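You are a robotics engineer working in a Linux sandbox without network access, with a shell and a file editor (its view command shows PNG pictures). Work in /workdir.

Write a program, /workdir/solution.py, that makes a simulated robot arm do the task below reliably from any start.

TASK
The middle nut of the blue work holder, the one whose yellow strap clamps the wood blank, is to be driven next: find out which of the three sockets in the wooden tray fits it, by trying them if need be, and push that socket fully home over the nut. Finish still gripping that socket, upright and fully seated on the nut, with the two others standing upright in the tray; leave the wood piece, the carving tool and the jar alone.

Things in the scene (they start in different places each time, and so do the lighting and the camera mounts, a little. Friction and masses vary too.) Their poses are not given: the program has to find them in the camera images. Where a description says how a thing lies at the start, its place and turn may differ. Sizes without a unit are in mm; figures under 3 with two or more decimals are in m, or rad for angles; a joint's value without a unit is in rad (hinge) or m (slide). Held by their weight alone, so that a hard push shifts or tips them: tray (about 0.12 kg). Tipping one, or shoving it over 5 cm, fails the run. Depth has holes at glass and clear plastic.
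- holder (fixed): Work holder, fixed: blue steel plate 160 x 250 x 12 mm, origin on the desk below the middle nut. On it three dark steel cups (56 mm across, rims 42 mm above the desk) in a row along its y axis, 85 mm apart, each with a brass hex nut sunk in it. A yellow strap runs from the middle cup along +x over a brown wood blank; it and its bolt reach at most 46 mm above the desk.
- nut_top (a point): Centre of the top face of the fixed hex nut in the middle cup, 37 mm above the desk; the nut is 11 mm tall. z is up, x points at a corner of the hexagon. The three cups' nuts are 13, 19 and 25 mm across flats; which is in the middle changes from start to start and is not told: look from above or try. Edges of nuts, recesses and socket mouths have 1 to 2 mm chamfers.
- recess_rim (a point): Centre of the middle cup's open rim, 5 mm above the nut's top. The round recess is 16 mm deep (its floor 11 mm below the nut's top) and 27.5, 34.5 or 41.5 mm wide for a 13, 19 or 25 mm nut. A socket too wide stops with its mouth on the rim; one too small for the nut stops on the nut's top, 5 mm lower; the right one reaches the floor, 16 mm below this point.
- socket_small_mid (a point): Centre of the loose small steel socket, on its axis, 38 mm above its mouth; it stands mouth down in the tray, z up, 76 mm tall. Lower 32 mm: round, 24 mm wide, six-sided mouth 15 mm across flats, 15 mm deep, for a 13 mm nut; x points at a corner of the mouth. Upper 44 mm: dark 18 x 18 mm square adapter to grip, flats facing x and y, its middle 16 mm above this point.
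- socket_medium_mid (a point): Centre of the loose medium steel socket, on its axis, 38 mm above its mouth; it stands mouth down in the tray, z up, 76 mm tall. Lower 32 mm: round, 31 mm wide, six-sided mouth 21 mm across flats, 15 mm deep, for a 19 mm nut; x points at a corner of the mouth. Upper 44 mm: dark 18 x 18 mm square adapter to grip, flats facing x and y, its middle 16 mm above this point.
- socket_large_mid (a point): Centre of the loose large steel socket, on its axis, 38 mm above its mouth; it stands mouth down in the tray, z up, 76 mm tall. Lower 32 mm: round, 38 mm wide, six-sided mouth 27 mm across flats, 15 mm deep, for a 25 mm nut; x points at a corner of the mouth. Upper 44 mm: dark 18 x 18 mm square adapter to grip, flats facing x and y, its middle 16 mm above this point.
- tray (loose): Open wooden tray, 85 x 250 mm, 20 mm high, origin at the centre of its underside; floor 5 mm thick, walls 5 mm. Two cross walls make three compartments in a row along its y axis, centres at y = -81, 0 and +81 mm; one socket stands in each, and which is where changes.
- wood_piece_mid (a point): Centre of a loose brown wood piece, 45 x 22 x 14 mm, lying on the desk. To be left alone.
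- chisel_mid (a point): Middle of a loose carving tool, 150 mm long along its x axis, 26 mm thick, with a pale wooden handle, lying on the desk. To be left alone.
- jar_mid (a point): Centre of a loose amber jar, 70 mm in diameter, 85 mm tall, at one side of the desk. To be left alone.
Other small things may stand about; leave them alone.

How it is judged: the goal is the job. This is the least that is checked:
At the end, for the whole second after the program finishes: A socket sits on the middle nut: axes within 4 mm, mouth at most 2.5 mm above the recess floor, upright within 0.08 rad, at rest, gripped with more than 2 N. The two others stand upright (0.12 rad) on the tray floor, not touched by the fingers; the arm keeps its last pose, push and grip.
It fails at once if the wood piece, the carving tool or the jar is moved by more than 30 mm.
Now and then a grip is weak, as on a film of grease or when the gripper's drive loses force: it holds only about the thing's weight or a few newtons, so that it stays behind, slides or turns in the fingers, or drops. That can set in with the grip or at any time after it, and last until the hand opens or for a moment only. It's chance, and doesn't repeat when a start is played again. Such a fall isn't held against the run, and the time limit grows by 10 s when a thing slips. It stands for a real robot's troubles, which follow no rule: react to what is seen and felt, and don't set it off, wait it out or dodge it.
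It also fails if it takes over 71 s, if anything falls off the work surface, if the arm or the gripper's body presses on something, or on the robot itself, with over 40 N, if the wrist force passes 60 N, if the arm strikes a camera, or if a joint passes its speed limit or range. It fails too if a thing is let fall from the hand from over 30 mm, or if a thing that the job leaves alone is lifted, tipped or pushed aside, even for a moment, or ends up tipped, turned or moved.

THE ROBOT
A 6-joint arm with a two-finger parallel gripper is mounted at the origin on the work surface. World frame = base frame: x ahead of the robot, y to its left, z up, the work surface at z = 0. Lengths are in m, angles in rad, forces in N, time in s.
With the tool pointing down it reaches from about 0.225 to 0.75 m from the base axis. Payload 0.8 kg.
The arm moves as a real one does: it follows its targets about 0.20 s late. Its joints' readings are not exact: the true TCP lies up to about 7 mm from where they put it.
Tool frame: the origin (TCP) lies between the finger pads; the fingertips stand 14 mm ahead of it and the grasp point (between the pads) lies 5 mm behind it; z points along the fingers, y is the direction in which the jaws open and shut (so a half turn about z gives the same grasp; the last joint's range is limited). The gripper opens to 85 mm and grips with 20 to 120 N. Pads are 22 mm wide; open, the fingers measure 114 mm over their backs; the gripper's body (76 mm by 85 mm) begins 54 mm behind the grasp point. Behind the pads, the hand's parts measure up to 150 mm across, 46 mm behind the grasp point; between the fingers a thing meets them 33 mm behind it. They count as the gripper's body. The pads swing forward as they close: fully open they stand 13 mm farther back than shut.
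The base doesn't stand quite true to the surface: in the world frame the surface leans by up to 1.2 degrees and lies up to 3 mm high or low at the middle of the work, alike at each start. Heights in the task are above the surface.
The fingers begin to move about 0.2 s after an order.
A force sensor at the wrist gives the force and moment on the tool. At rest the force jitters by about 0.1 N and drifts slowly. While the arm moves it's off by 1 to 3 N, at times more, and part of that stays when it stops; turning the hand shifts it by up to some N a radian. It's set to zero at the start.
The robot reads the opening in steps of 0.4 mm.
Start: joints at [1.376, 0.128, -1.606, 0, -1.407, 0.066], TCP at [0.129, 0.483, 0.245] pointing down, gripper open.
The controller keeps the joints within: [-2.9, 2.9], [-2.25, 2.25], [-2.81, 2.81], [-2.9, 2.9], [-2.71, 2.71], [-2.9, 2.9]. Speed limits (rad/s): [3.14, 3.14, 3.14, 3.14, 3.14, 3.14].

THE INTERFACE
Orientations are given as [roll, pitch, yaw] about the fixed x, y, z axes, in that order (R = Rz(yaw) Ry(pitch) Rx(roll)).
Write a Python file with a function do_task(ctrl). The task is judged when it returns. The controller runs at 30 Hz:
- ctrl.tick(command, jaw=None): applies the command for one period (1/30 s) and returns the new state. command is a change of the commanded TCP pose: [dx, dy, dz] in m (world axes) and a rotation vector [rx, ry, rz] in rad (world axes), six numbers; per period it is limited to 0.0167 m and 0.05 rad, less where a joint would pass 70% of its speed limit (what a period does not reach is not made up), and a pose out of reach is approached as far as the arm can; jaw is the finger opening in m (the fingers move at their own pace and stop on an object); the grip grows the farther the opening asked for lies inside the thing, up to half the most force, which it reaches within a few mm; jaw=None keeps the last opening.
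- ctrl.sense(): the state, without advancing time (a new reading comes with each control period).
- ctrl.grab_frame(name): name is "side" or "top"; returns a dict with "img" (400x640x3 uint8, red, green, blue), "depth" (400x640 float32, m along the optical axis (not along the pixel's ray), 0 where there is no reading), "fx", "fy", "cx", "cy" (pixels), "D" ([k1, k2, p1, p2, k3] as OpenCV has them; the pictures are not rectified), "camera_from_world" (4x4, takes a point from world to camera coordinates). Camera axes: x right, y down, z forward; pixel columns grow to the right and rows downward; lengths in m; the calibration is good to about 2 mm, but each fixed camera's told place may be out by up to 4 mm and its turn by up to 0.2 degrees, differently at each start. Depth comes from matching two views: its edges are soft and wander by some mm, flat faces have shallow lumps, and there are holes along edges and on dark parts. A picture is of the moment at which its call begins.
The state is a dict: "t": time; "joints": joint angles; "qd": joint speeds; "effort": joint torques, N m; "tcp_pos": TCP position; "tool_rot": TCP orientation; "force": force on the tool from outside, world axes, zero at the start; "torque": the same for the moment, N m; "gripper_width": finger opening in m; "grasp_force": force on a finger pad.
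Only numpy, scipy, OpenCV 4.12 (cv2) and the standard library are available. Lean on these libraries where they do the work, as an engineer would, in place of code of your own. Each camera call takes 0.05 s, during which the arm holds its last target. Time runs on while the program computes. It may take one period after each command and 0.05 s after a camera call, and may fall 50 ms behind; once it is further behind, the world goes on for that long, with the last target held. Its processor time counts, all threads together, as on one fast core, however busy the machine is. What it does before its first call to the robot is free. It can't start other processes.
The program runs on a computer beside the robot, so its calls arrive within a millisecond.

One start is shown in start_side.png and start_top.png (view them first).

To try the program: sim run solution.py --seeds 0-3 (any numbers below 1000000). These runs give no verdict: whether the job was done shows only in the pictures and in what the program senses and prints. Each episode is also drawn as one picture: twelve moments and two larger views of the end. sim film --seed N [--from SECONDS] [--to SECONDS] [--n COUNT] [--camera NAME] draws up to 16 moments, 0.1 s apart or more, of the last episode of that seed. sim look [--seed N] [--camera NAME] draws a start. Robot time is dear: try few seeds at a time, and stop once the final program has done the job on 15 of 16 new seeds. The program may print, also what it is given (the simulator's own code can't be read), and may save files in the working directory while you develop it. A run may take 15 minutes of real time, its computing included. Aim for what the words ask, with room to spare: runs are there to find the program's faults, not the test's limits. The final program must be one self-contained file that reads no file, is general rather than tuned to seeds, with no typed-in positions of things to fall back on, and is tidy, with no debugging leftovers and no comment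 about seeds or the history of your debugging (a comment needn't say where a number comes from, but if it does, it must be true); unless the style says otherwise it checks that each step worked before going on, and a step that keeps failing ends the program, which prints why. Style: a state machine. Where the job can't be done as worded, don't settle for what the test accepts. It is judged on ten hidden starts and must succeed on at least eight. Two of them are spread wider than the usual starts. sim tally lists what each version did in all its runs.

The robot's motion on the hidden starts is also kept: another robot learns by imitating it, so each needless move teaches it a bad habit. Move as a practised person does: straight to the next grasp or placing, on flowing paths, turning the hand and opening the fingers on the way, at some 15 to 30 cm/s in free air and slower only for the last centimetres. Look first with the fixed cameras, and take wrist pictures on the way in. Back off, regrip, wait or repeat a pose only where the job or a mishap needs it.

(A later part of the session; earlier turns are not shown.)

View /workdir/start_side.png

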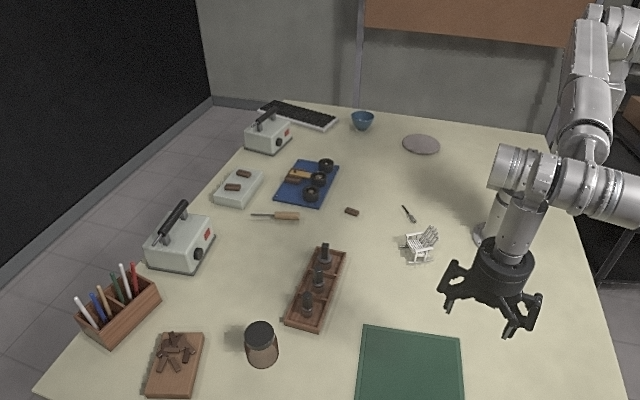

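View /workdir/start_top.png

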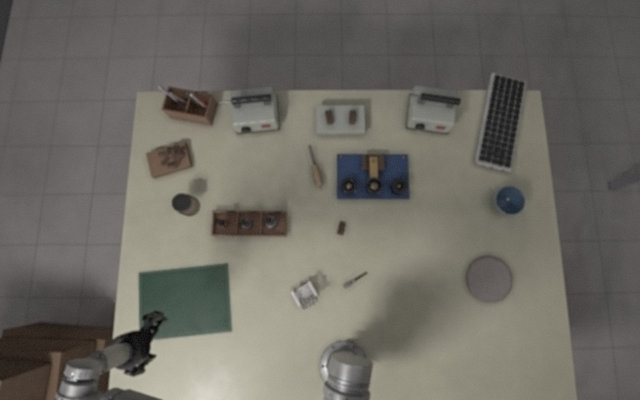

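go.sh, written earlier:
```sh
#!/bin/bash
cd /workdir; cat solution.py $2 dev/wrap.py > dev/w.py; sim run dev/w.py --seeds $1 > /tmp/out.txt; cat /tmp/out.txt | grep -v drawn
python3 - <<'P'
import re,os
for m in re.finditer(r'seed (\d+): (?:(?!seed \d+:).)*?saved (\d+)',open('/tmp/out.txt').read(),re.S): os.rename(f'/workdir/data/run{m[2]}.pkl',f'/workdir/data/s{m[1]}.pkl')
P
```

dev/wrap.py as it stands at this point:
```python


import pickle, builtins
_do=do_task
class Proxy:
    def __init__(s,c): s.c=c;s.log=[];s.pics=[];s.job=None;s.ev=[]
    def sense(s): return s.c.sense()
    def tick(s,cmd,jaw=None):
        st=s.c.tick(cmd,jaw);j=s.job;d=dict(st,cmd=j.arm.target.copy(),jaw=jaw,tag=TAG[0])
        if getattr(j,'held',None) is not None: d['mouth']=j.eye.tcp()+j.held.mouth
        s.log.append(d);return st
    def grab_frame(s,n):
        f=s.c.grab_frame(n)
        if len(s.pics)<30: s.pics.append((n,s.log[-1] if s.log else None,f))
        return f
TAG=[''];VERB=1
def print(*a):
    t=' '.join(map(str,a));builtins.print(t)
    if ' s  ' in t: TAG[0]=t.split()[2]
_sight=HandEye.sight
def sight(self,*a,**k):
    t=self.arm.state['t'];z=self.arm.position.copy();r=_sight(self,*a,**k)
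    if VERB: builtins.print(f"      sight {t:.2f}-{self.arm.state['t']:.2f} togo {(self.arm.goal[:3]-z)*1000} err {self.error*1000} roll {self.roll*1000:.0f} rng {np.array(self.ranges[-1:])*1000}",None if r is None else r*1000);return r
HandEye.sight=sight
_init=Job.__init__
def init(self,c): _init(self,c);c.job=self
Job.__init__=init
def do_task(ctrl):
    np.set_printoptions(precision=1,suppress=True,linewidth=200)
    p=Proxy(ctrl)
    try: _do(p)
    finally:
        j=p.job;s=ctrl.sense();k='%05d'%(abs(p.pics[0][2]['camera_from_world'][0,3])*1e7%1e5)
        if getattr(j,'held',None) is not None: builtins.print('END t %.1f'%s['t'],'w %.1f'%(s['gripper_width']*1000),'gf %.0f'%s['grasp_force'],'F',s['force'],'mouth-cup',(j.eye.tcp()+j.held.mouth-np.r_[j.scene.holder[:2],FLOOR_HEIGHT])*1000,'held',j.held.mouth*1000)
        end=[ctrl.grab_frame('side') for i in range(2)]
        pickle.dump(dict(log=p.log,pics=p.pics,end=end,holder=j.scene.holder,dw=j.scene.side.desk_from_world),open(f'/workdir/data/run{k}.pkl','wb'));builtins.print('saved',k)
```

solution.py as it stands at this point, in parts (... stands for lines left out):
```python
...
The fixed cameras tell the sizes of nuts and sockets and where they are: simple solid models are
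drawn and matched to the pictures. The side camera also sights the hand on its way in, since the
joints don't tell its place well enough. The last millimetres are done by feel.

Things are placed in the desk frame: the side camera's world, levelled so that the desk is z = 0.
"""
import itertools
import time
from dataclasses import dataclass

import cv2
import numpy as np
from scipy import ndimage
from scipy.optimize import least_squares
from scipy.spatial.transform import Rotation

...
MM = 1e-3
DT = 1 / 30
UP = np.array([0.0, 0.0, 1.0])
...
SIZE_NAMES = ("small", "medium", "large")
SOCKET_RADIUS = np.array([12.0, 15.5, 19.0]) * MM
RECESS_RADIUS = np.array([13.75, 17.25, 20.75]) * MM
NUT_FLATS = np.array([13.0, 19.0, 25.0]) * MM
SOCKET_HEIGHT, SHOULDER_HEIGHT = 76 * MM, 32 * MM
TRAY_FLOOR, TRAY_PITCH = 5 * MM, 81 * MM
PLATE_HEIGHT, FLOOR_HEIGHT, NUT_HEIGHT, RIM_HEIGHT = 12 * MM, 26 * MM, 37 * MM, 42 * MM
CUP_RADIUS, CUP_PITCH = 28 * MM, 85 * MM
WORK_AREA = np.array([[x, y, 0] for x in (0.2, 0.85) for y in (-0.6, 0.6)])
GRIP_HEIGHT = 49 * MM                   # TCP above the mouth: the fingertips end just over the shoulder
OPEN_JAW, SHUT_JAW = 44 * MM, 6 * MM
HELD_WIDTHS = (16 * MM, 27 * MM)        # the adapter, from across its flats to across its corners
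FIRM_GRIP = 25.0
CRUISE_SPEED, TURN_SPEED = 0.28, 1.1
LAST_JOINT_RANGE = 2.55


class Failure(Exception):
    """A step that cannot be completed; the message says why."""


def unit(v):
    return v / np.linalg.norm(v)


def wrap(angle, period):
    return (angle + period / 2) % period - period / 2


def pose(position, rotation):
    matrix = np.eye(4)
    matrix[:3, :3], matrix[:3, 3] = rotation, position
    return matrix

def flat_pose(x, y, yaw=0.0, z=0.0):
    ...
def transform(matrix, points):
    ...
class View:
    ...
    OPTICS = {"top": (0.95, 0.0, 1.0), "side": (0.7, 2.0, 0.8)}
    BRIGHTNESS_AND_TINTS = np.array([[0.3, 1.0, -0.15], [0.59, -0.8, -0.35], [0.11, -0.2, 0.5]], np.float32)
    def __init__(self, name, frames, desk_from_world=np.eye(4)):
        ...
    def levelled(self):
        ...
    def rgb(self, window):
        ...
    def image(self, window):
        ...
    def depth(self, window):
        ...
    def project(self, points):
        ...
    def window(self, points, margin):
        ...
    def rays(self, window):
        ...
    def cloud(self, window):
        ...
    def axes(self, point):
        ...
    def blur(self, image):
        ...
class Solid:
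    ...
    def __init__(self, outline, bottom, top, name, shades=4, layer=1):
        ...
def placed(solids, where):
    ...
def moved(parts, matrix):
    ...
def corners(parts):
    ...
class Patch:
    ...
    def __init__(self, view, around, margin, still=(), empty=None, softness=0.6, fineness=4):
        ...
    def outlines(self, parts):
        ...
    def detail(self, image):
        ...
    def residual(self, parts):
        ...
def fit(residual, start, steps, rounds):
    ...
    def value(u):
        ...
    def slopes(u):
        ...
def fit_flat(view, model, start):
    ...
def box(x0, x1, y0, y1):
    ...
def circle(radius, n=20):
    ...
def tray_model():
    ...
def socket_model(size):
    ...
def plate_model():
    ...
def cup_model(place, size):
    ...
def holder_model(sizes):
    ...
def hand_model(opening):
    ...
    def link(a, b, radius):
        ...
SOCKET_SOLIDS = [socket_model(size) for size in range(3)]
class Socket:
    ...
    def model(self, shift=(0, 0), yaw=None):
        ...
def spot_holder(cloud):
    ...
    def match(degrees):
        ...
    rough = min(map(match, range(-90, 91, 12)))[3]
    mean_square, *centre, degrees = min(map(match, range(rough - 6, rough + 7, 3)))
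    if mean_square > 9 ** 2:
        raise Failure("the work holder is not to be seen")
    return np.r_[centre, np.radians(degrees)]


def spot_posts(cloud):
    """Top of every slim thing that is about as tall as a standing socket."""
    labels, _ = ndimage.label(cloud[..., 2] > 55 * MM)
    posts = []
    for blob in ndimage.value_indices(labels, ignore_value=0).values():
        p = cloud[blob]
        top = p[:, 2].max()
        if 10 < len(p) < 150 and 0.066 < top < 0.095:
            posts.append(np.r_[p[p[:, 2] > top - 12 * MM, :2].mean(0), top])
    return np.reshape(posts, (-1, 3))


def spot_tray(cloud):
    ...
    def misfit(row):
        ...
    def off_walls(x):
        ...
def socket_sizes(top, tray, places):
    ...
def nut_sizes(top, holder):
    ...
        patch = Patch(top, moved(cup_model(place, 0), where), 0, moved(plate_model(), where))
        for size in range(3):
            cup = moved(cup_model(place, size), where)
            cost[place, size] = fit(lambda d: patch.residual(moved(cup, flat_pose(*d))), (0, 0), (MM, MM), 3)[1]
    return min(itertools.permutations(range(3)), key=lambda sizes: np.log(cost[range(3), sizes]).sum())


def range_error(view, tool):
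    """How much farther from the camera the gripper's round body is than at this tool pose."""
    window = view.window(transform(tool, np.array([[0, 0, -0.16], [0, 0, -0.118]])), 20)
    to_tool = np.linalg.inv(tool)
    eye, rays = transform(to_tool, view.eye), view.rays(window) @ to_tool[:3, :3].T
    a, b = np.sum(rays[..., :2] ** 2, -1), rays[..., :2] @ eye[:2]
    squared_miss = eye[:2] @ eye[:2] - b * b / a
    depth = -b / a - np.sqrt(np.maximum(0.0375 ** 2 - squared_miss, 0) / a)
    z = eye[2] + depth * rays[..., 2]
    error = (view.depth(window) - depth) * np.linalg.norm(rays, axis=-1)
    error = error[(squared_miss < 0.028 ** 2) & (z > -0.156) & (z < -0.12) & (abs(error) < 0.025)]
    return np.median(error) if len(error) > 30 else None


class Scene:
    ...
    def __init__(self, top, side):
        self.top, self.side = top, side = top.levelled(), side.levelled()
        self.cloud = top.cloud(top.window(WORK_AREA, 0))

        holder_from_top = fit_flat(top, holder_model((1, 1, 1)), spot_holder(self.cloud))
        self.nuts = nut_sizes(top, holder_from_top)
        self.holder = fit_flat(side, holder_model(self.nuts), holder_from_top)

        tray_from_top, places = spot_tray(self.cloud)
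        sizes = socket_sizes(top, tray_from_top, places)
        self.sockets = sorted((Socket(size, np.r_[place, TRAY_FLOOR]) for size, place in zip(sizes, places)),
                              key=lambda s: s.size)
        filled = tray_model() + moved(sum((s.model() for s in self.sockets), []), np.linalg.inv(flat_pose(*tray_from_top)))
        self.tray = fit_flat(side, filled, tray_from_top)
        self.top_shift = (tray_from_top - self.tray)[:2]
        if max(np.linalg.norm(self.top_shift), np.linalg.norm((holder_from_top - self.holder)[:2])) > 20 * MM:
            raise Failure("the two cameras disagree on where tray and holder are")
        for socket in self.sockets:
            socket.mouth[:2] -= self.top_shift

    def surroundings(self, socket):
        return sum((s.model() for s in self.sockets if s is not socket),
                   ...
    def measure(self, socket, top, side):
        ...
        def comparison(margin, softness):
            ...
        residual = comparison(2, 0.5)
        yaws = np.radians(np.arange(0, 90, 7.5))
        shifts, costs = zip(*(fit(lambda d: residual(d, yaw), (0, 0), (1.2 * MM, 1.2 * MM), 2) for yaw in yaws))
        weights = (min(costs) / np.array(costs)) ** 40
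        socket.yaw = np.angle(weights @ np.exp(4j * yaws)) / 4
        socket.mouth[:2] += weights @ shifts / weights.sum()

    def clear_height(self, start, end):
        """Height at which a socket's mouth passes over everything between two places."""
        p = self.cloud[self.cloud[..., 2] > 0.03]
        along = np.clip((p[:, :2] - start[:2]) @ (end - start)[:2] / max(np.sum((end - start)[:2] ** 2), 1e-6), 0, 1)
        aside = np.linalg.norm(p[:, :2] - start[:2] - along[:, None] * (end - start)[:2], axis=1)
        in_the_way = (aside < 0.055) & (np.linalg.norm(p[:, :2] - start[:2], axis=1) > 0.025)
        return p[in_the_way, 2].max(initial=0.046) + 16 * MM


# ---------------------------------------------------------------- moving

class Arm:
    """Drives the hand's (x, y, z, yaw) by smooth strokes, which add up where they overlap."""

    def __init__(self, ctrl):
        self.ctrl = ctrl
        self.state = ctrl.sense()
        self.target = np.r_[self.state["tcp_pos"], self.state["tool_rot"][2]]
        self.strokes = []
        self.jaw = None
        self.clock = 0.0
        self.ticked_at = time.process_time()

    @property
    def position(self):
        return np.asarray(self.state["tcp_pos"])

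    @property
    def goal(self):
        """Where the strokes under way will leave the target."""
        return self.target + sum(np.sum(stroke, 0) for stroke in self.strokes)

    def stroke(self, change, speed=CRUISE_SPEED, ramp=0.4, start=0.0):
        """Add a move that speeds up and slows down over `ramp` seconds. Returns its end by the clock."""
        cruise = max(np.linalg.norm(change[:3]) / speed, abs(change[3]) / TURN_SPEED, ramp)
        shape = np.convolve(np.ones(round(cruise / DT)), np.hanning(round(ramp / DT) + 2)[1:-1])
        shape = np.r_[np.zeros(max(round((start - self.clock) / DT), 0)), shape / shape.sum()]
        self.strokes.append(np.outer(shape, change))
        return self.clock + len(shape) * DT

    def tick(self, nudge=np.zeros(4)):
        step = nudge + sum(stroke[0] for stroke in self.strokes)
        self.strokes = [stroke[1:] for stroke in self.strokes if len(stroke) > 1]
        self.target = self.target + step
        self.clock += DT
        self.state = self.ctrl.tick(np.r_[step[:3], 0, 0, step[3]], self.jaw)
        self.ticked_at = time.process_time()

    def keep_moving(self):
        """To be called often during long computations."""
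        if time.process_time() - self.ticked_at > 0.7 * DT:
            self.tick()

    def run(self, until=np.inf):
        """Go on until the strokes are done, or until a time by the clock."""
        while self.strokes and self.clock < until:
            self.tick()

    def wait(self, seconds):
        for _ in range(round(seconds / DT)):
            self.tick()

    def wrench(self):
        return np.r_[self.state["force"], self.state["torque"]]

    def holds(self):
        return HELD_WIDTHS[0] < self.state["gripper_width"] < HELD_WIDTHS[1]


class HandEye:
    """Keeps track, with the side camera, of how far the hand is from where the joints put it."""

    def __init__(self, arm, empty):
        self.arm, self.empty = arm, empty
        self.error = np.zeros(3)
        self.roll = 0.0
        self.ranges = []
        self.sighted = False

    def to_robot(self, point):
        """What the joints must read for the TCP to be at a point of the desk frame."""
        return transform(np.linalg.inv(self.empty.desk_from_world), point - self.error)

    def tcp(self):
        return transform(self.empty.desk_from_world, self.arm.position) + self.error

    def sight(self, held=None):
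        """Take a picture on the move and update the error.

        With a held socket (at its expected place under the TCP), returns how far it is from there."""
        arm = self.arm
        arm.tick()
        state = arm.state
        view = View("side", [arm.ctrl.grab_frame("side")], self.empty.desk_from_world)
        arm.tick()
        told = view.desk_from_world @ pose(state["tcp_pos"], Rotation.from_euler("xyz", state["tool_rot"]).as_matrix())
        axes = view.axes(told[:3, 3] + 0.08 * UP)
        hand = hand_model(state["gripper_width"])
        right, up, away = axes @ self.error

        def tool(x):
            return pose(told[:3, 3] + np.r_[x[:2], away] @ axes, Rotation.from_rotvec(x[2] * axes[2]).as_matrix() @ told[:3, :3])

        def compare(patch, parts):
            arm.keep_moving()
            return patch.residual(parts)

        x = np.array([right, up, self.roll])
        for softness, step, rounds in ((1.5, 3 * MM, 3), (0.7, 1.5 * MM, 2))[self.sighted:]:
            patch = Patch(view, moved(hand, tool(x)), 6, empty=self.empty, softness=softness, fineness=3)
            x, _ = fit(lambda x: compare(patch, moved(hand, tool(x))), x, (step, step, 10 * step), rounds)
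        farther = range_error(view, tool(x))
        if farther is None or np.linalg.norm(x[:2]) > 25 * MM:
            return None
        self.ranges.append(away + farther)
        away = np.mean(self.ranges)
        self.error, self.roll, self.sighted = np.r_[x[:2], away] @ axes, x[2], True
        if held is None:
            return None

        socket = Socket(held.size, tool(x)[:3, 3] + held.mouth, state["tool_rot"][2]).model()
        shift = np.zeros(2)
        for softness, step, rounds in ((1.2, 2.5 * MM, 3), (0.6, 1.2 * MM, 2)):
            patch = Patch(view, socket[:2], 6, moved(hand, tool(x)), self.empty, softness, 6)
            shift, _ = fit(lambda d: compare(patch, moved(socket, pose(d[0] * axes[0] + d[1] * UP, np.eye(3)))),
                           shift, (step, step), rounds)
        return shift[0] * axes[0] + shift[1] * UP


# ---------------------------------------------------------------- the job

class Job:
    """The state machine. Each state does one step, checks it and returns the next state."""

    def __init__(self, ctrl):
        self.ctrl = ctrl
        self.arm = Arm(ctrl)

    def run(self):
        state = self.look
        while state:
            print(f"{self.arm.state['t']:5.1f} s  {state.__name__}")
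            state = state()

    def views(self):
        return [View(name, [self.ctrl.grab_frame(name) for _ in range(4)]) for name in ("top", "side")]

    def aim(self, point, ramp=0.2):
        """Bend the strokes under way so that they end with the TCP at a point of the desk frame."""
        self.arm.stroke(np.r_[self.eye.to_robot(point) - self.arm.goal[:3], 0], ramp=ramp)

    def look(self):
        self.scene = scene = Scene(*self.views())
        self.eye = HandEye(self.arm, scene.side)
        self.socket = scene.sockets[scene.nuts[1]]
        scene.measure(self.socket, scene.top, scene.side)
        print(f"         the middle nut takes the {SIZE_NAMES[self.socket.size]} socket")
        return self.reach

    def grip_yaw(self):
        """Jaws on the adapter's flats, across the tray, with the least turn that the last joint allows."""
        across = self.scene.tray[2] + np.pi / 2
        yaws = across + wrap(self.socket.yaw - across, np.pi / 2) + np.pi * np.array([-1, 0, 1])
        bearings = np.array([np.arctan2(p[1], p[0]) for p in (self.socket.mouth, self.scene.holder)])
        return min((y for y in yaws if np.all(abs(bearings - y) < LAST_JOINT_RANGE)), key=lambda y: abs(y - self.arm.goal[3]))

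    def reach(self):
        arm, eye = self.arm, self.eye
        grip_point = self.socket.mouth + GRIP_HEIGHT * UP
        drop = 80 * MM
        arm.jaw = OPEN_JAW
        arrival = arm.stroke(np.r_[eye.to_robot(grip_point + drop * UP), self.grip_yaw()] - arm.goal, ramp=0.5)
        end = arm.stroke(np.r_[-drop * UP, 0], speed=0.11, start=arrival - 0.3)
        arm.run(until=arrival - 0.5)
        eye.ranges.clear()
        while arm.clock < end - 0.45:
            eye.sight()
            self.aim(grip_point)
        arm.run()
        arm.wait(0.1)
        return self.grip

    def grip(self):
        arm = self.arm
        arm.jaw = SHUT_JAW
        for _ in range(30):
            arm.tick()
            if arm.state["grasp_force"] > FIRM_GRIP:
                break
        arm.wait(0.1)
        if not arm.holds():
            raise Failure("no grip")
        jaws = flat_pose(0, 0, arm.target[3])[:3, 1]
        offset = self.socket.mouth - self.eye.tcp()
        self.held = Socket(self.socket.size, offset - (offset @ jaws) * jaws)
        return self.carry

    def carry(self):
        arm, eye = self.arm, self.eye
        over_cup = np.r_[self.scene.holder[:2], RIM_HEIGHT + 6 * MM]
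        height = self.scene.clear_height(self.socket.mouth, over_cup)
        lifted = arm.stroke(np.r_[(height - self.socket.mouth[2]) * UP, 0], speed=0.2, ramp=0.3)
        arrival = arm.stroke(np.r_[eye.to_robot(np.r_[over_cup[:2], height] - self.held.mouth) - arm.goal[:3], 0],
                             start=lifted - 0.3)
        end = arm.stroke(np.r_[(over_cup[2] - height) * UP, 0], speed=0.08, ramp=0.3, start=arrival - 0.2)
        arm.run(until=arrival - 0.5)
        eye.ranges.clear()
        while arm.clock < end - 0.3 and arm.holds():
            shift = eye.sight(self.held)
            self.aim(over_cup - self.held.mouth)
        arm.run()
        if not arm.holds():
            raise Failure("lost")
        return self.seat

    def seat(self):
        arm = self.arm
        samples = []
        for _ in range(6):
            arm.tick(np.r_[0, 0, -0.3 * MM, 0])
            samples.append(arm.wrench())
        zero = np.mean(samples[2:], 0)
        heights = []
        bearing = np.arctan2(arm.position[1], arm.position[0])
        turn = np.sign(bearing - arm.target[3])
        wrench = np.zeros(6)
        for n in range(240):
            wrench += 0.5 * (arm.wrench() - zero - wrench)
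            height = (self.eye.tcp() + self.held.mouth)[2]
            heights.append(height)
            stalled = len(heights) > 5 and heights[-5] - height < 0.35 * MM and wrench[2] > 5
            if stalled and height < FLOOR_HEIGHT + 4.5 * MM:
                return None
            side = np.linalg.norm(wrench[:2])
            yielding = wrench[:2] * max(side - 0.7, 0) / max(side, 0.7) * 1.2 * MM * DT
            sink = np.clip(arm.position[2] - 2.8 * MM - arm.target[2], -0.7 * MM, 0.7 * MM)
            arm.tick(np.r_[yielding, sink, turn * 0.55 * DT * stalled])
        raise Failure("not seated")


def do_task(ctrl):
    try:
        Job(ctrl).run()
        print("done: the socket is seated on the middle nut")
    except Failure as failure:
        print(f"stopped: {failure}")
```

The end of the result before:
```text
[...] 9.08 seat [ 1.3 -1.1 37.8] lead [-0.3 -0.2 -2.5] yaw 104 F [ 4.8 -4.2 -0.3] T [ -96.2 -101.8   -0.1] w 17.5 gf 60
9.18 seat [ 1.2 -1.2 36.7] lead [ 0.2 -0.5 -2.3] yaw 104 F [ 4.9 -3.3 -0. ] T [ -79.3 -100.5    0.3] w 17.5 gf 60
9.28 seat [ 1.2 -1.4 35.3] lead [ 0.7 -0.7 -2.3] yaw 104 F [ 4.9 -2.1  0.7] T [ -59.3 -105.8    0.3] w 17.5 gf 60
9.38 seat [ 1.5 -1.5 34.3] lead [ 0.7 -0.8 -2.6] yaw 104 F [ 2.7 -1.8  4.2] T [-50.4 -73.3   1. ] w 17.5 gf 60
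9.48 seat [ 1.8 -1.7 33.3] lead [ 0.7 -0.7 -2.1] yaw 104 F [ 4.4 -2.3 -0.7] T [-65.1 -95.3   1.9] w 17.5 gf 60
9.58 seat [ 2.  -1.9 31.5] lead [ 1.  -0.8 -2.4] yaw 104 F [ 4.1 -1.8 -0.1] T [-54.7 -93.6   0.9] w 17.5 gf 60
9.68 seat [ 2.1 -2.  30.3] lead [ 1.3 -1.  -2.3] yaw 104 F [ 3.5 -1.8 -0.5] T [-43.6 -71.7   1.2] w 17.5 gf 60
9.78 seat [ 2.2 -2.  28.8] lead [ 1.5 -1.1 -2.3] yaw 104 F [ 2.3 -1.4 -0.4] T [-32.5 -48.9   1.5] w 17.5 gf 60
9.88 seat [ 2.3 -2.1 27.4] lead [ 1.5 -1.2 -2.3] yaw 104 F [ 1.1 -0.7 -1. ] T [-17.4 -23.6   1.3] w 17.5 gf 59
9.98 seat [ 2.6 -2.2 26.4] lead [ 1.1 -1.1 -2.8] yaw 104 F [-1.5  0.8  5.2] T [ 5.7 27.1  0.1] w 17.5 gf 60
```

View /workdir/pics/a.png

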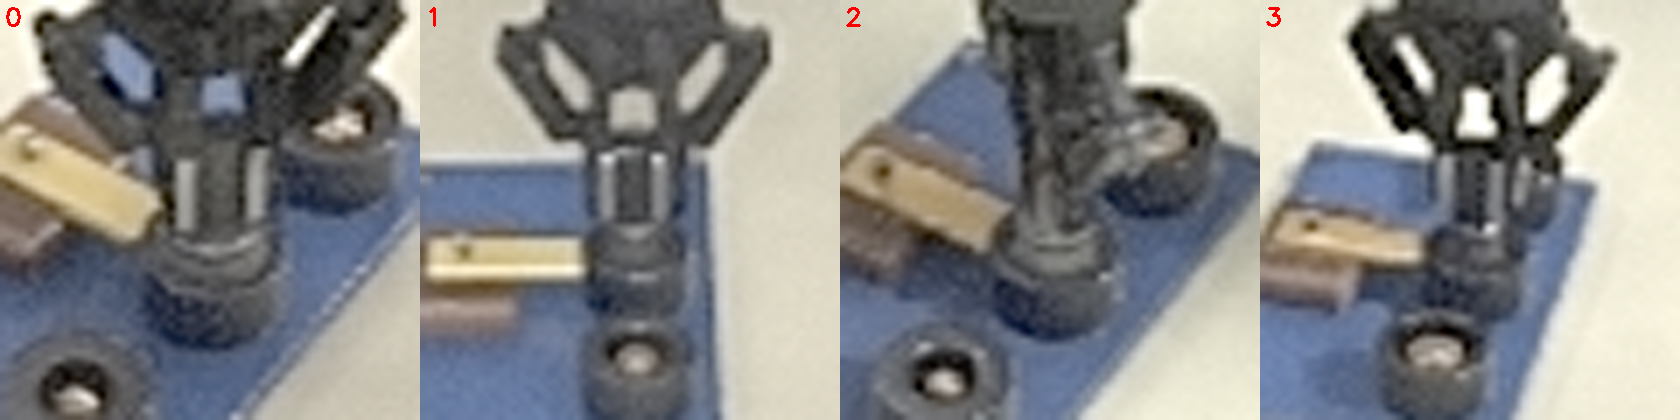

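```bash
cd /workdir; export OPENBLAS_NUM_THREADS=1; cat > dev/o2.py <<'E'
import pickle,sys;sys.path.insert(0,'.')
from solution import *
np.set_printoptions(precision=1,suppress=True,linewidth=200)
from multiprocessing import Pool
def run(k):
    fr=pickle.load(open(f'data/f{k}.pkl','rb'));sc=Scene(View('top',fr['top']),View('side',fr['side']))
    W=flat_pose(*sc.holder);ax=sc.side.axes(np.r_[sc.holder[:2],0]);B=np.array([unit(ax[0,:2]),unit(ax[2,:2])])
    out=[]
    ht=fit_flat(sc.top,holder_model(sc.nuts),sc.holder);ht=fit_flat(sc.top,holder_model(sc.nuts),ht)
    for v,W in((sc.side,W),(sc.top,flat_pose(*ht))):
        P=[Patch(v,moved(cup_model(i,0),W),2,moved(plate_model(),W),fineness=8) for i in range(3)]
        cups=moved(sum((cup_model(i,z) for i,z in enumerate(sc.nuts)),[]),W)
        d,_=fit(lambda d:np.concatenate([p.residual(moved(cups,flat_pose(*d))) for p in P]),(0,0),(MM,MM),6);out+=list(B@d)
    out+=list(B@(ht-sc.holder)[:2])+list(B@sc.top_shift)
    D=[]
    for s in sc.sockets: sc.measure(s,sc.top,sc.side)
    for s in sc.sockets:
        r=[]
        for v,sh in((sc.side,np.zeros(2)),(sc.top,sc.top_shift)):
            p=Patch(v,s.model(sh),2,moved(sc.surroundings(s),flat_pose(*sh)),None,.5,8);r+=list(B@fit(lambda d:p.residual(s.model(sh+d)),(0,0),(MM,MM),6)[0])
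        D.append(r)
    return np.r_[out,np.mean(D,0)]*1000
R=np.array(Pool(4).map(run,range(24)));print('cups side, cups top, holder top-side, tray top-side, sock side, sock top  (right, away)');print(R.mean(0),R.std(0),sep='\n');print(np.std(R[:,4:6]-R[:,6:8],0))
E
python3 dev/o2.py
```

```text
cups side, cups top, holder top-side, tray top-side, sock side, sock top  (right, away)
[-0.8  0.7  0.5  0.1 -0.1  3.  -0.   1.7 -0.  -0.   0.1 -0.2]
[0.5 1.5 0.9 0.5 3.3 3.  3.1 3.2 0.3 0.4 0.9 0.9]
[1.4 1.8]
```

```bash
cd /workdir; cat > dev/k.py <<'E'
import pickle,numpy as np
L=sum((pickle.load(open(f'data/s{k}.pkl','rb'))['log'] for k in range(4)),[])
q=np.array([l['joints'] for l in L]);p=np.array([l['tcp_pos'] for l in L])
r=p[:,0]*np.cos(q[:,0])+p[:,1]*np.sin(q[:,0]);a,b=q[:,1],q[:,1]-q[:,2]
w=r+1j*p[:,2];A=np.c_[np.exp(-1j*a),np.exp(-1j*b),np.ones(len(a))];c=np.linalg.lstsq(A,w,rcond=None)[0];print(c,abs(c),abs(A@c-w).max())
for z in(.06,.1,.13,.15,.18): print(z,c[2].real+np.sqrt((abs(c[0])+abs(c[1]))**2-(z-c[2].imag)**2))
print(np.std(np.arctan2(p[:,1],p[:,0])-np.array([l['tool_rot'][2] for l in L])-q[:,5]),np.mean(np.arctan2(p[:,1],p[:,0])-np.array([l['tool_rot'][2] for l in L])-q[:,5]))
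E
python3 dev/k.py
```

```text
[1.36453154e-05+0.36453261j 2.16265081e-05+0.45846066j
 6.14704768e-05-0.04147024j] [0.36453261 0.45846066 0.04147028] 0.0021089916881517653
0.06 0.8167754429247842
0.1 0.8108043974633106
0.13 0.8049936907965112
0.15 0.8004720337143574
0.18 0.7926955950213022
0.008431794795263473 -0.06371421077436938
```

```bash
cd /workdir; python3 - <<'E'
s=open('solution.py').read()

s=s.replace('''class Failure(Exception):
    """A step that cannot be completed; the message says why."""
''','''class Failure(Exception):
    """The job cannot be completed; the message says why."""


class Mishap(Exception):
    """A step has gone wrong in a way that another state can mend."""

    def __init__(self, reason, remedy):
        super().__init__(reason)
        self.remedy = remedy
''')

s=s.replace('''def range_error(view, tool):''','''def centre_on_cups(view, holder, nuts):
    """The holder's (x, y, yaw), with its place taken from the cups alone."""
    where = flat_pose(*holder)
    cups = [moved(cup_model(place, size), where) for place, size in enumerate(nuts)]
    patches = [Patch(view, cup, 2, moved(plate_model(), where), fineness=6) for cup in cups]
    shift, _ = fit(lambda d: np.concatenate([p.residual(moved(sum(cups, []), flat_pose(*d))) for p in patches]),
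                   (0, 0), (1.2 * MM, 1.2 * MM), 4)
    return holder + np.r_[shift, 0]


def range_error(view, tool):''')
s=s.replace("self.holder = fit_flat(side, holder_model(self.nuts), holder_from_top)","self.holder = centre_on_cups(side, fit_flat(side, holder_model(self.nuts), holder_from_top), self.nuts)")
s=s.replace('''def spot_posts(cloud):
    """Top of every slim thing that is about as tall as a standing socket."""''','''def spot_posts(cloud, tallest=0.095):
    """Top of every slim thing that is about as tall as a standing socket."""''').replace("0.066 < top < 0.095","0.066 < top < tallest")

s=s.replace('''    def clear_height(self, start, end):''','''    def support_height(self, top_of_socket):
        """Height of what a socket stands on, from the rough place of its top."""
        x, y, _ = transform(np.linalg.inv(flat_pose(*self.tray)), top_of_socket)
        heights = [TRAY_FLOOR] if abs(x) < 0.04 and abs(y) < 0.122 else [0, PLATE_HEIGHT, FLOOR_HEIGHT, NUT_HEIGHT, RIM_HEIGHT]
        return min(heights, key=lambda h: abs(h + SOCKET_HEIGHT - top_of_socket[2]))

    def find_again(self, socket, top, side):
        """Find a socket that has left the hand, and see that the two others still stand."""
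        cloud = top.cloud(top.window(WORK_AREA, 0))
        posts = spot_posts(cloud, 0.125) - np.r_[self.top_shift, 0]
        for other in self.sockets:
            if other is not socket:
                distance = np.linalg.norm(posts[:, :2] - other.mouth[:2], axis=1)
                if distance.min(initial=1) > 30 * MM:
                    raise Failure(f"the {SIZE_NAMES[other.size]} socket no longer stands in its place")
                other.mouth[:2] = posts[distance.argmin(), :2]
                posts = np.delete(posts, distance.argmin(), 0)
        posts = [p for p in posts if np.all(np.linalg.norm(self.other_posts[:, :2] - p[:2], axis=1) > 20 * MM)]
        if not posts:
            raise Failure("the socket that slipped is not standing anywhere")
        post = min(posts, key=lambda p: np.linalg.norm(p[:2] - socket.mouth[:2]))
        socket.mouth = np.r_[post[:2], self.support_height(post)]
        self.measure(socket, top, side)

    def clear_height(self, start, end):''')
s=s.replace('''            socket.mouth[:2] -= self.top_shift
''','''            socket.mouth[:2] -= self.top_shift
        posts = spot_posts(self.cloud, 0.125) - np.r_[self.top_shift, 0]
        self.other_posts = posts[np.linalg.norm(posts[:, :2] - self.tray[:2], axis=1) > 0.125]
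''')
s=s.replace('''        in_the_way = (aside < 0.055) & (np.linalg.norm(p[:, :2] - start[:2], axis=1) > 0.025)
''','''        in_the_way = (aside < 0.05) & (np.linalg.norm(p[:, :2] - vacated[:2], axis=1) > 0.028)
''').replace('''def clear_height(self, start, end):
        """Height at which a socket's mouth passes over everything between two places."""''','''def clear_height(self, start, end, vacated):
        """Height at which the socket from the vacated place passes over everything between two points."""''')

a=s.index("# ---------------------------------------------------------------- moving")
s=s[:a]+'''# ---------------------------------------------------------------- moving

class Arm:
    """Drives the hand's (x, y, z, yaw) by smooth strokes, which add up where they overlap."""

    def __init__(self, ctrl):
        self.ctrl = ctrl
        self.state = ctrl.sense()
        self.target = np.r_[self.state["tcp_pos"], self.state["tool_rot"][2]]
        self.last_step = np.zeros(4)
        self.strokes = []
        self.jaw = None
        self.checks = []                    # called after each period; they raise a Mishap
        self.wrenches = deque([np.zeros(6)], maxlen=8)
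        self.clock = 0.0
        self.ticked_at = time.process_time()

    @property
    def position(self):
        return np.asarray(self.state["tcp_pos"])

    @property
    def goal(self):
        """Where the strokes under way will leave the target."""
        return self.target + sum(stroke.sum(0) for stroke in self.strokes)

    def holds(self):
        return HELD_WIDTHS[0] < self.state["gripper_width"] < HELD_WIDTHS[1]

    def grips_firmly(self):
        return self.holds() and self.state["grasp_force"] > FIRM_GRIP

    def stroke(self, change, speed=CRUISE_SPEED, ramp=0.4, start=0.0):
        """Add a move that speeds up and slows down over `ramp` seconds. Returns its end by the clock."""
        cruise = max(np.linalg.norm(change[:3]) / speed, abs(change[3]) / TURN_SPEED, ramp)
        shape = np.convolve(np.ones(round(cruise / DT)), np.hanning(round(ramp / DT) + 2)[1:-1])
        shape = np.r_[np.zeros(max(round((start - self.clock) / DT), 0)), shape / shape.sum()]
        self.strokes.append(np.outer(shape, change))
        return self.clock + len(shape) * DT

    def brake(self):
        self.strokes = [np.outer(np.linspace(1, 0, 8)[1:], self.last_step)]

    def recoil(self):
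        """Drop all strokes and take the target back to the height at which the hand is."""
        self.strokes = [np.outer([0.5, 0.5], np.r_[0, 0, self.position[2] - self.target[2], 0])]

    def tick(self, nudge=np.zeros(4)):
        self.last_step = step = nudge + sum(stroke[0] for stroke in self.strokes)
        self.strokes = [stroke[1:] for stroke in self.strokes if len(stroke) > 1]
        self.target = self.target + step
        self.clock += DT
        self.state = self.ctrl.tick(np.r_[step[:3], 0, 0, step[3]], self.jaw)
        self.ticked_at = time.process_time()
        self.wrenches.append(np.r_[self.state["force"], self.state["torque"]])
        for check in self.checks:
            check()

    def keep_moving(self):
        """To be called often during long computations."""
        if time.process_time() - self.ticked_at > 0.7 * DT:
            self.tick()

    def run(self, until=np.inf):
        """Go on until the strokes are done, or until a time by the clock."""
        while self.strokes and self.clock < until:
            self.tick()

    def wait(self, seconds, done=lambda: False):
        for _ in range(round(seconds / DT)):
            self.tick()
            if done():
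                break


class Press:
    """Pushes the held socket down gently and gives way to forces from the side and to twist."""

    LEAD = 3.0 * MM         # target below the hand: the arm's spring turns this into about 15 N
    MOUTH_LEVER = 0.2       # from the force sensor down to the socket's mouth

    def __init__(self, arm, zero):
        self.arm, self.zero = arm, zero
        self.wrench = np.zeros(6)
        self.heights = deque(maxlen=6)

    @property
    def stalled(self):
        return len(self.heights) == 6 and self.heights[0] - self.heights[-1] < 0.35 * MM and self.wrench[2] > 5

    def contact_point(self):
        """Where the mouth is supported, from the socket's axis."""
        fx, fy, fz, mx, my, _ = self.wrench
        return np.array([-my - self.MOUTH_LEVER * fx, mx - self.MOUTH_LEVER * fy]) / max(fz, 1)

    def step(self, slide=(0, 0), turn=0.0, lead=LEAD):
        """One period, with a sliding velocity and a turning speed added."""
        arm = self.arm
        sideways = np.linalg.norm(self.wrench[:2])
        give = self.wrench[:2] * max(sideways - 0.7, 0) / max(sideways, 0.7) * 1.2 * MM
        untwist = np.clip(self.wrench[5] - np.clip(self.wrench[5], -0.25, 0.25), -1, 1) * 0.3
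        sink = np.clip(arm.position[2] - lead - arm.target[2], -0.8 * MM, 0.8 * MM)
        arm.tick(np.r_[(give + slide) * DT, sink, (turn + untwist) * DT])
        self.wrench += 0.4 * (arm.wrenches[-1] - self.zero - self.wrench)
        self.heights.append(arm.position[2])


class HandEye:
    """Keeps track, with the side camera, of how far the hand is from where the joints put it."""

    def __init__(self, arm, empty):
        self.arm, self.empty = arm, empty
        self.error = np.zeros(3)
        self.roll = 0.0
        self.ranges = []

    def to_robot(self, point):
        """What the joints must read for the TCP to be at a point of the desk frame."""
        return transform(np.linalg.inv(self.empty.desk_from_world), point - self.error)

    def tcp(self):
        return transform(self.empty.desk_from_world, self.arm.position) + self.error

    def compare(self, patch, parts):
        self.arm.keep_moving()
        return patch.residual(parts)

    def sight(self):
        """Take a picture on the move and update the error. Returns the view, the hand and its TCP."""
        self.arm.tick()
        state = self.arm.state
        view = View("side", [self.arm.ctrl.grab_frame("side")], self.empty.desk_from_world)
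        self.arm.tick()
        told = view.desk_from_world @ pose(state["tcp_pos"], Rotation.from_euler("xyz", state["tool_rot"]).as_matrix())
        axes = view.axes(told[:3, 3] + 0.08 * UP)
        hand = hand_model(state["gripper_width"])
        right, up, away = axes @ self.error

        def tool(x):
            roll = Rotation.from_rotvec(x[2] * axes[2]).as_matrix()
            return pose(told[:3, 3] + np.r_[x[:2], away] @ axes, roll @ told[:3, :3])

        x = np.array([right, up, self.roll])
        for softness, step, rounds in ((1.5, 3 * MM, 3), (0.7, 1.5 * MM, 2))[bool(self.ranges):]:
            patch = Patch(view, moved(hand, tool(x)), 6, empty=self.empty, softness=softness, fineness=3)
            x, _ = fit(lambda x: self.compare(patch, moved(hand, tool(x))), x, (step, step, 10 * step), rounds)
        farther = range_error(view, tool(x))
        if farther is not None and np.linalg.norm(x[:2]) < 25 * MM:
            self.ranges.append(away + farther)
            away = np.mean(self.ranges)
            self.error, self.roll = np.r_[x[:2], away] @ axes, x[2]
        return view, moved(hand, tool(x)), tool(x)[:3, 3]

    def sight_held(self, held):
        """Sight the hand, and return how far the socket in it is to one side and down from its due place."""
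        view, hand, tcp = self.sight()
        socket = Socket(held.size, tcp + held.mouth, self.arm.target[3]).model()
        right = view.axes(tcp)[0]

        def shifted(d):
            return moved(socket, pose(d[0] * right - d[1] * UP, np.eye(3)))

        patch = Patch(view, socket[:2] + shifted((0, 30 * MM)), 4, hand, self.empty, 0.8, 5)
        drop = min(np.arange(0, 31, 5) * MM, key=lambda d: np.sum(self.compare(patch, shifted((0, d))) ** 2))
        (aside, drop), _ = fit(lambda d: self.compare(patch, shifted(d)), (0, drop), (1.5 * MM, 1.5 * MM), 3)
        return aside * right, drop


# ---------------------------------------------------------------- the job

class Job:
    """The state machine. Each state does one step, checks it and returns the next state."""

    MOST_VISITS = 5

    def __init__(self, ctrl):
        self.ctrl = ctrl
        self.arm = Arm(ctrl)
        self.scene = self.eye = None
        self.socket = None          # the socket being tried, where it last stood
        self.home = None            # its place in the tray
        self.held = None            # the same socket as it was gripped, relative to the TCP
        self.slipped = 0.0          # how far it has been seen to slide down in the fingers
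        self.zero = None            # the force sensor's reading with the socket hanging free
        self.tried = {}             # failed attempts at seating, by size

    def run(self):
        state, visits, trouble = self.look, Counter(), None
        while state:
            visits[state] += 1
            if visits[state] > self.MOST_VISITS:
                raise Failure(f"'{state.__name__}' keeps failing: {trouble}")
            self.note(state.__name__)
            self.arm.checks = []
            try:
                state = state()
            except Mishap as mishap:
                self.note(f"  {mishap}")
                trouble, state = mishap, mishap.remedy

    def note(self, text):
        print(f"{self.ctrl.sense()['t']:5.1f} s  {text}")

    # -- shared pieces

    def views(self):
        return [View(name, [self.ctrl.grab_frame(name) for _ in range(4)]) for name in ("top", "side")]

    def aim(self, point):
        """Bend the strokes under way so that they end with the TCP at a point of the desk frame."""
        self.arm.stroke(np.r_[self.eye.to_robot(point) - self.arm.goal[:3], 0], ramp=0.17)

    def check_held(self):
        if not self.arm.holds():
            self.arm.brake()
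            raise Mishap("the socket has slipped out of the fingers", self.find)

    def bump_check(self, remedy):
        def check():
            if self.arm.wrenches[-1][2] - self.arm.wrenches[0][2] > 6:
                self.arm.recoil()
                raise Mishap("touched something on the way down", remedy)
        return check

    def choose(self, size):
        self.socket = self.scene.sockets[size]
        self.scene.measure(self.socket, self.scene.top, self.scene.side)
        self.home = self.socket.mouth.copy()
        self.note(f"  trying the {SIZE_NAMES[size]} socket")

    def grip_yaw(self):
        """Jaws on the adapter's flats, across the tray, with the least turn that the last joint allows."""
        across = self.scene.tray[2] + np.pi / 2
        yaws = across + wrap(self.socket.yaw - across, np.pi / 2) + np.pi * np.array([-1, 0, 1])
        bearings = np.array([np.arctan2(p[1], p[0]) for p in (self.socket.mouth, self.scene.holder)])
        allowed = [yaw for yaw in yaws if np.all(abs(bearings - yaw) < LAST_JOINT_RANGE)]
        return min(allowed, key=lambda yaw: abs(yaw - self.arm.goal[3]))

    def open_jaws(self, opening=OPEN_JAW):
        self.arm.jaw = opening
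        self.arm.wait(1.0, lambda: self.arm.state["gripper_width"] > opening - 4 * MM)

    def shut_jaws(self):
        self.arm.jaw = SHUT_JAW
        self.arm.wait(0.9, self.arm.grips_firmly)
        self.arm.wait(2 * DT)

    def bring_over(self, spot, remedy):
        """Carry the socket, clear of everything, until its mouth is just over a spot."""
        arm, eye = self.arm, self.eye
        arm.checks = [self.check_held]
        start = eye.tcp() + self.held.mouth
        over = spot + 6 * MM * UP
        height = max(self.scene.clear_height(start, over, self.home) + self.slipped, start[2])
        lifted = arm.stroke(np.r_[(height - start[2]) * UP, 0], speed=0.2, ramp=0.3)
        arrival = arm.stroke(np.r_[eye.to_robot(np.r_[over[:2], height] - self.held.mouth) - arm.goal[:3], 0],
                             start=lifted - 0.3)
        arm.run(until=arrival - 0.45)

        eye.ranges.clear()
        sightings = [eye.sight_held(self.held)]
        self.slipped = sightings[0][1] if sightings[0][1] > 5 * MM else 0.0
        descent = height - over[2] - self.slipped
        fast = arm.stroke(np.r_[-max(descent - 20 * MM, 0) * UP, 0], speed=0.15, ramp=0.25, start=arrival - 0.3)
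        end = arm.stroke(np.r_[-min(descent, 20 * MM) * UP, 0], speed=0.05, ramp=0.25,
                         start=fast - 0.3 if descent > 20 * MM else arrival - 0.3)
        self.zero = np.mean(arm.wrenches, 0)
        arm.checks.append(self.bump_check(remedy))
        while len(sightings) < 3 or arm.clock < end - 0.35:
            sightings.append(eye.sight_held(self.held))
            aside = np.median([aside for aside, _ in sightings], 0)
            self.aim(over - self.held.mouth - aside + self.slipped * UP)
        drop = np.median([drop for _, drop in sightings])
        self.slipped = drop if drop > 5 * MM else 0.0
        if self.slipped:
            self.note(f"  the socket has slid {self.slipped / MM:.0f} mm in the fingers")
        arm.run(until=arm.clock + 0.15)
        self.zero = np.mean(list(arm.wrenches)[-5:], 0)

    # -- states

    def look(self):
        self.scene = Scene(*self.views())
        self.eye = HandEye(self.arm, self.scene.side)
        self.choose(self.scene.nuts[1])
        return self.reach

    def reach(self):
        arm, eye = self.arm, self.eye
        grip_point = self.socket.mouth + GRIP_HEIGHT * UP
        drop = 80 * MM
        arm.jaw = OPEN_JAW
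        arrival = arm.stroke(np.r_[eye.to_robot(grip_point + drop * UP), self.grip_yaw()] - arm.goal, ramp=0.5)
        end = arm.stroke(np.r_[-drop * UP, 0], speed=0.11, start=arrival - 0.3)
        arm.run(until=arrival - 0.35)
        eye.ranges.clear()
        arm.checks = [self.bump_check(self.find)]
        while arm.clock < end - 0.45:
            eye.sight()
            self.aim(grip_point)
        arm.run()
        return self.grip

    def grip(self):
        arm = self.arm
        self.shut_jaws()
        if not arm.holds():
            raise Mishap("the fingers have missed the adapter", self.find)
        if not arm.grips_firmly():
            self.open_jaws()
            raise Mishap("the grip is weak", self.grip)
        jaws = flat_pose(0, 0, arm.target[3])[:3, 1]
        offset = self.socket.mouth - self.eye.tcp()
        self.held, self.slipped = Socket(self.socket.size, offset - (offset @ jaws) * jaws), 0.0
        return self.carry

    def carry(self):
        self.bring_over(np.r_[self.scene.holder[:2], RIM_HEIGHT], self.seat)
        return self.seat

    def seat(self):
        """Press; slide off the rim towards the side that has no support; turn until the hexagons meet."""
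        arm = self.arm
        arm.checks = [self.check_held]
        press = Press(arm, self.zero)
        first_yaw, stuck = arm.target[3], 0.0
        direction = np.sign(np.arctan2(arm.position[1], arm.position[0]) - first_yaw)
        deadline = arm.clock + 9
        while abs(arm.target[3] - first_yaw) < np.radians(75) and stuck < 4 and arm.clock < deadline:
            if not press.stalled:
                press.step()
                continue
            stuck += DT
            height = (self.eye.tcp() + self.held.mouth)[2]
            if height < FLOOR_HEIGHT + 4 * MM:
                return self.push_home
            if not arm.grips_firmly():
                raise Mishap("the grip has gone weak", self.regrip)
            if abs(press.wrench[5]) > 0.6 and height - self.slipped < NUT_HEIGHT - 4 * MM:
                raise Mishap("the socket is on the nut, but has moved in the fingers", self.regrip_seated)
            support = press.contact_point()
            if (height - self.slipped > RIM_HEIGHT - 2.5 * MM
                    and np.linalg.norm(support) > 0.4 * SOCKET_RADIUS[self.held.size]):
                press.step(slide=-unit(support) * 9 * MM)
            else:
                press.step(turn=direction * 0.55)

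        height = (self.eye.tcp() + self.held.mouth)[2] - self.slipped
        if height < FLOOR_HEIGHT + 4 * MM:
            raise Mishap("the socket is on the nut, but has moved in the fingers", self.regrip_seated)
        self.too_wide = height > (RIM_HEIGHT + NUT_HEIGHT) / 2
        self.tried[self.held.size] = self.tried.get(self.held.size, 0) + 1
        raise Mishap(f"the socket stops on the {'rim' if self.too_wide else 'nut'}",
                     self.carry if self.tried[self.held.size] < 2 else self.put_back)

    def regrip(self):
        """Let the socket go where it stands on the cup and take hold of it afresh."""
        self.arm.recoil()
        self.open_jaws(self.arm.state["gripper_width"] + 8 * MM)
        self.shut_jaws()
        return self.seat

    def regrip_seated(self):
        self.regrip()
        return self.push_home

    def push_home(self):
        """Lean on the seated socket until side forces have died down, and keep a light push."""
        arm = self.arm
        arm.checks = [self.check_held]
        press = Press(arm, self.zero)
        for n in range(60):
            press.step(lead=2.4 * MM)
            if n > 10 and press.stalled:
                break
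        if not arm.grips_firmly():
            raise Mishap("the grip has gone weak", self.regrip_seated)
        if not press.stalled:
            raise Mishap("the socket has not come to rest", self.seat)
        return None

    def put_back(self):
        """Stand a socket that doesn't fit in its place in the tray, and choose the next."""
        arm, size = self.arm, self.held.size
        untried = [s for s in range(3) if s not in self.tried]
        if not untried:
            raise Failure("none of the three sockets goes onto the nut")
        self.bring_over(self.home, self.set_down)
        return self.set_down

    def set_down(self):
        arm, size = self.arm, self.held.size
        press = Press(arm, self.zero)
        for _ in range(150):
            press.step(lead=2 * MM)
            if press.stalled:
                break
        else:
            raise Failure("the socket does not come down on the tray's floor")
        arm.recoil()
        self.socket.mouth, self.socket.yaw = self.home, arm.target[3]
        self.open_jaws()
        lifted = arm.stroke(np.r_[80 * MM * UP, 0], speed=0.2, ramp=0.3)
        arm.run()
        wanted = size - 1 if self.too_wide else size + 1
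        self.choose(min((s for s in range(3) if s not in self.tried), key=lambda s: abs(s - wanted)))
        return self.reach

    def find(self):
        """Draw the arm back out of the top camera's view, and look for the socket."""
        arm = self.arm
        self.open_jaws()
        lifted = arm.stroke(np.r_[0, 0, max(0.16 - arm.goal[2], 0), 0], speed=0.2, ramp=0.3)
        arm.stroke(np.r_[unit(arm.goal[:2]) * 0.31 - arm.goal[:2], 0, 0], start=lifted - 0.3)
        arm.run()
        top, side = self.views()
        self.scene.find_again(self.socket, View("top", top.frames, self.scene.top.desk_from_world),
                              View("side", side.frames, self.scene.side.desk_from_world))
        return self.reach


def do_task(ctrl):
    try:
        Job(ctrl).run()
        print("done: the socket is seated on the middle nut")
    except Failure as failure:
        print(f"stopped: {failure}")
'''
s=s.replace("import time\n","import time\nfrom collections import Counter, deque\n")
open('solution.py','w').write(s)
s=open('dev/wrap.py').read()
s=s.replace("if ' s  ' in t: TAG","if ' s  ' in t and ' s    ' not in t: TAG").replace(",None if r is None else r*1000);return r",");return r")
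s=s.replace("_init=Job","""_sh=HandEye.sight_held
def sh(self,h):
    r=_sh(self,h);builtins.print('      sight held',r[0]*1000,round(r[1]*1000,1));return r
HandEye.sight_held=sh
_init=Job""").replace("len(s.pics)<30","len(s.pics)<34")
open('dev/wrap.py','w').write(s)
E
dev/go.sh 4-11 | grep -vE "sight|printed|saved| s  (look|reach|grip|carry)$" | cut -c1-170; grep -E "^seed .*ran|held \[" /tmp/out.txt | grep -v END | cut -c1-50 | paste -s | sed 's/seed/\nseed/g; s/ *sight held//g'
```

```text
seed 4: ran (14.25 s, 1.23 s of it while the program computed)
  peaks (forces smoothed over 0.04 s; joint_speed as a share of its limit): {'wrist_N': 11.53, 'joint_speed': 0.24}
      1.6 s    trying the large socket
      9.8 s  seat
     12.4 s  push_home
    done: the socket is seated on the middle nut
    END t 12.8 w 17.8 gf 60 F [-1.5 -1.6  9.7] mouth-cup [ 1.1 -1.3 -1.9] held [ -0.1  -0.3 -50.1]
seed 5: ran (12.36 s, 0.82 s of it while the program computed)
  peaks (forces smoothed over 0.04 s; joint_speed as a share of its limit): {'wrist_N': 14.69, 'joint_speed': 0.26}
      1.2 s    trying the medium socket
      8.0 s  seat
     10.6 s  push_home
    done: the socket is seated on the middle nut
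    END t 11.0 w 17.1 gf 67 F [-2.1  0.6 14.5] mouth-cup [ 0.9 -1.6  1.8] held [  0.1  -0.3 -50. ]
seed 6: ran (12.02 s, 0.91 s of it while the program computed)
  peaks (forces smoothed over 0.04 s; joint_speed as a share of its limit): {'wrist_N': 15.14, 'joint_speed': 0.22}
      1.3 s    trying the medium socket
      7.7 s  seat
     10.2 s  push_home
    done: the socket is seated on the middle nut
    END t 10.6 w 17.5 gf 61 F [-3.2 -0.1 15.1] mouth-cup [ 0.4 -2.5  0. ] held [ -0.4  -0.4 -50. ]
seed 7: ran (11.24 s, 0.56 s of it while the program computed)
  peaks (forces smoothed over 0.04 s; joint_speed as a share of its limit): {'wrist_N': 16.22, 'joint_speed': 0.28}
      1.0 s    trying the small socket
      6.9 s  seat
      9.4 s  push_home
    done: the socket is seated on the middle nut
    END t 9.8 w 17.5 gf 62 F [-3.8  0.5 15.9] mouth-cup [ 0.9 -2.3  0.3] held [  0.   -0.1 -49.9]
seed 8: ran (12.3 s, 0.88 s of it while the program computed)
  peaks (forces smoothed over 0.04 s; joint_speed as a share of its limit): {'wrist_N': 21.68, 'joint_speed': 0.25}
      1.3 s    trying the medium socket
      8.2 s  seat
     10.5 s  push_home
    done: the socket is seated on the middle nut
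    END t 10.9 w 17.5 gf 62 F [-4.6  0.6 19.2] mouth-cup [ 1.5 -0.6  1. ] held [ -0.1  -0.2 -50.1]
seed 9: ran (12.89 s, 0.86 s of it while the program computed)
  peaks (forces smoothed over 0.04 s; joint_speed as a share of its limit): {'wrist_N': 18.61, 'joint_speed': 0.19}
      1.3 s    trying the medium socket
      8.6 s  seat
     11.1 s  push_home
    done: the socket is seated on the middle nut
    END t 11.5 w 17.1 gf 61 F [-2.9  1.5 16.6] mouth-cup [ 1.5  0.5 -0. ] held [ -0.1  -0.5 -49.9]
seed 10: ran (15.5 s, 1.18 s of it while the program computed)
  peaks (forces smoothed over 0.04 s; joint_speed as a share of its limit): {'wrist_N': 17.86, 'joint_speed': 0.28}
      1.6 s    trying the large socket
     10.0 s  seat
     13.7 s  push_home
    done: the socket is seated on the middle nut
    END t 14.1 w 17.5 gf 62 F [-2.2  0.9 16.3] mouth-cup [ 0.2 -2.5 -0.1] held [  0.  -0. -50.]
seed 11: ran (13.93 s, 0.85 s of it while the program computed)
  peaks (forces smoothed over 0.04 s; joint_speed as a share of its limit): {'wrist_N': 13.16, 'joint_speed': 0.31}
      1.2 s    trying the large socket
      8.9 s  seat
     12.1 s  push_home
    done: the socket is seated on the middle nut
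    END t 12.5 w 17.5 gf 63 F [1.7 0.7 7.8] mouth-cup [ 0.1 -1.3  2.9] held [ -0.   0. -50.]
8 run

seed 4: ran (14.25 s, 1.23 s of it while the progr	 [ 0.1  0.  -0. ] -1.6	 [-0.3 -0.1  0. ] -1.6	 [-0.6 -0.3  0. ] -0.4	
seed 5: ran (12.36 s, 0.82 s of it while the progr	 [ 0.1  0.  -0. ] 0.8	 [-0.3 -0.1  0. ] 0.7	 [-0. -0.  0.] 0.0	 [-0.6 -0.1  0. ] 0.2	
seed 6: ran (12.02 s, 0.91 s of it while the progr	 [-0.1 -0.   0. ] -1.2	 [ 0.2  0.1 -0. ] -0.8	 [ 0.7  0.2 -0. ] 0.3	
seed 7: ran (11.24 s, 0.56 s of it while the progr	 [-0. -0.  0.] 0.0	 [ 0.  0. -0.] -0.9	 [ 0.1  0.  -0. ] -1.4	
seed 8: ran (12.3 s, 0.88 s of it while the progra	 [-1.2 -0.2  0. ] -2.3	 [ 0.2  0.  -0. ] -1.1	 [-0.3 -0.1  0. ] -0.0	
seed 9: ran (12.89 s, 0.86 s of it while the progr	 [-0.5 -0.1  0. ] -2.1	 [-1.8 -0.2  0. ] -2.2	 [-1.3 -0.2  0. ] -0.5	 [-0.9 -0.1  0. ] -2.1	
seed 10: ran (15.5 s, 1.18 s of it while the progr	 [ 0.2  0.1 -0. ] -0.6	 [ 0.1  0.  -0. ] 0.0	 [ 0.5  0.2 -0. ] 0.7	 [ 0.3  0.1 -0. ] 0.8	
seed 11: ran (13.93 s, 0.85 s of it while the prog	 [-0.1 -0.   0. ] -2.1	 [ 0.2  0.1 -0. ] -0.4	 [ 0.9  0.4 -0. ] -0.3
```

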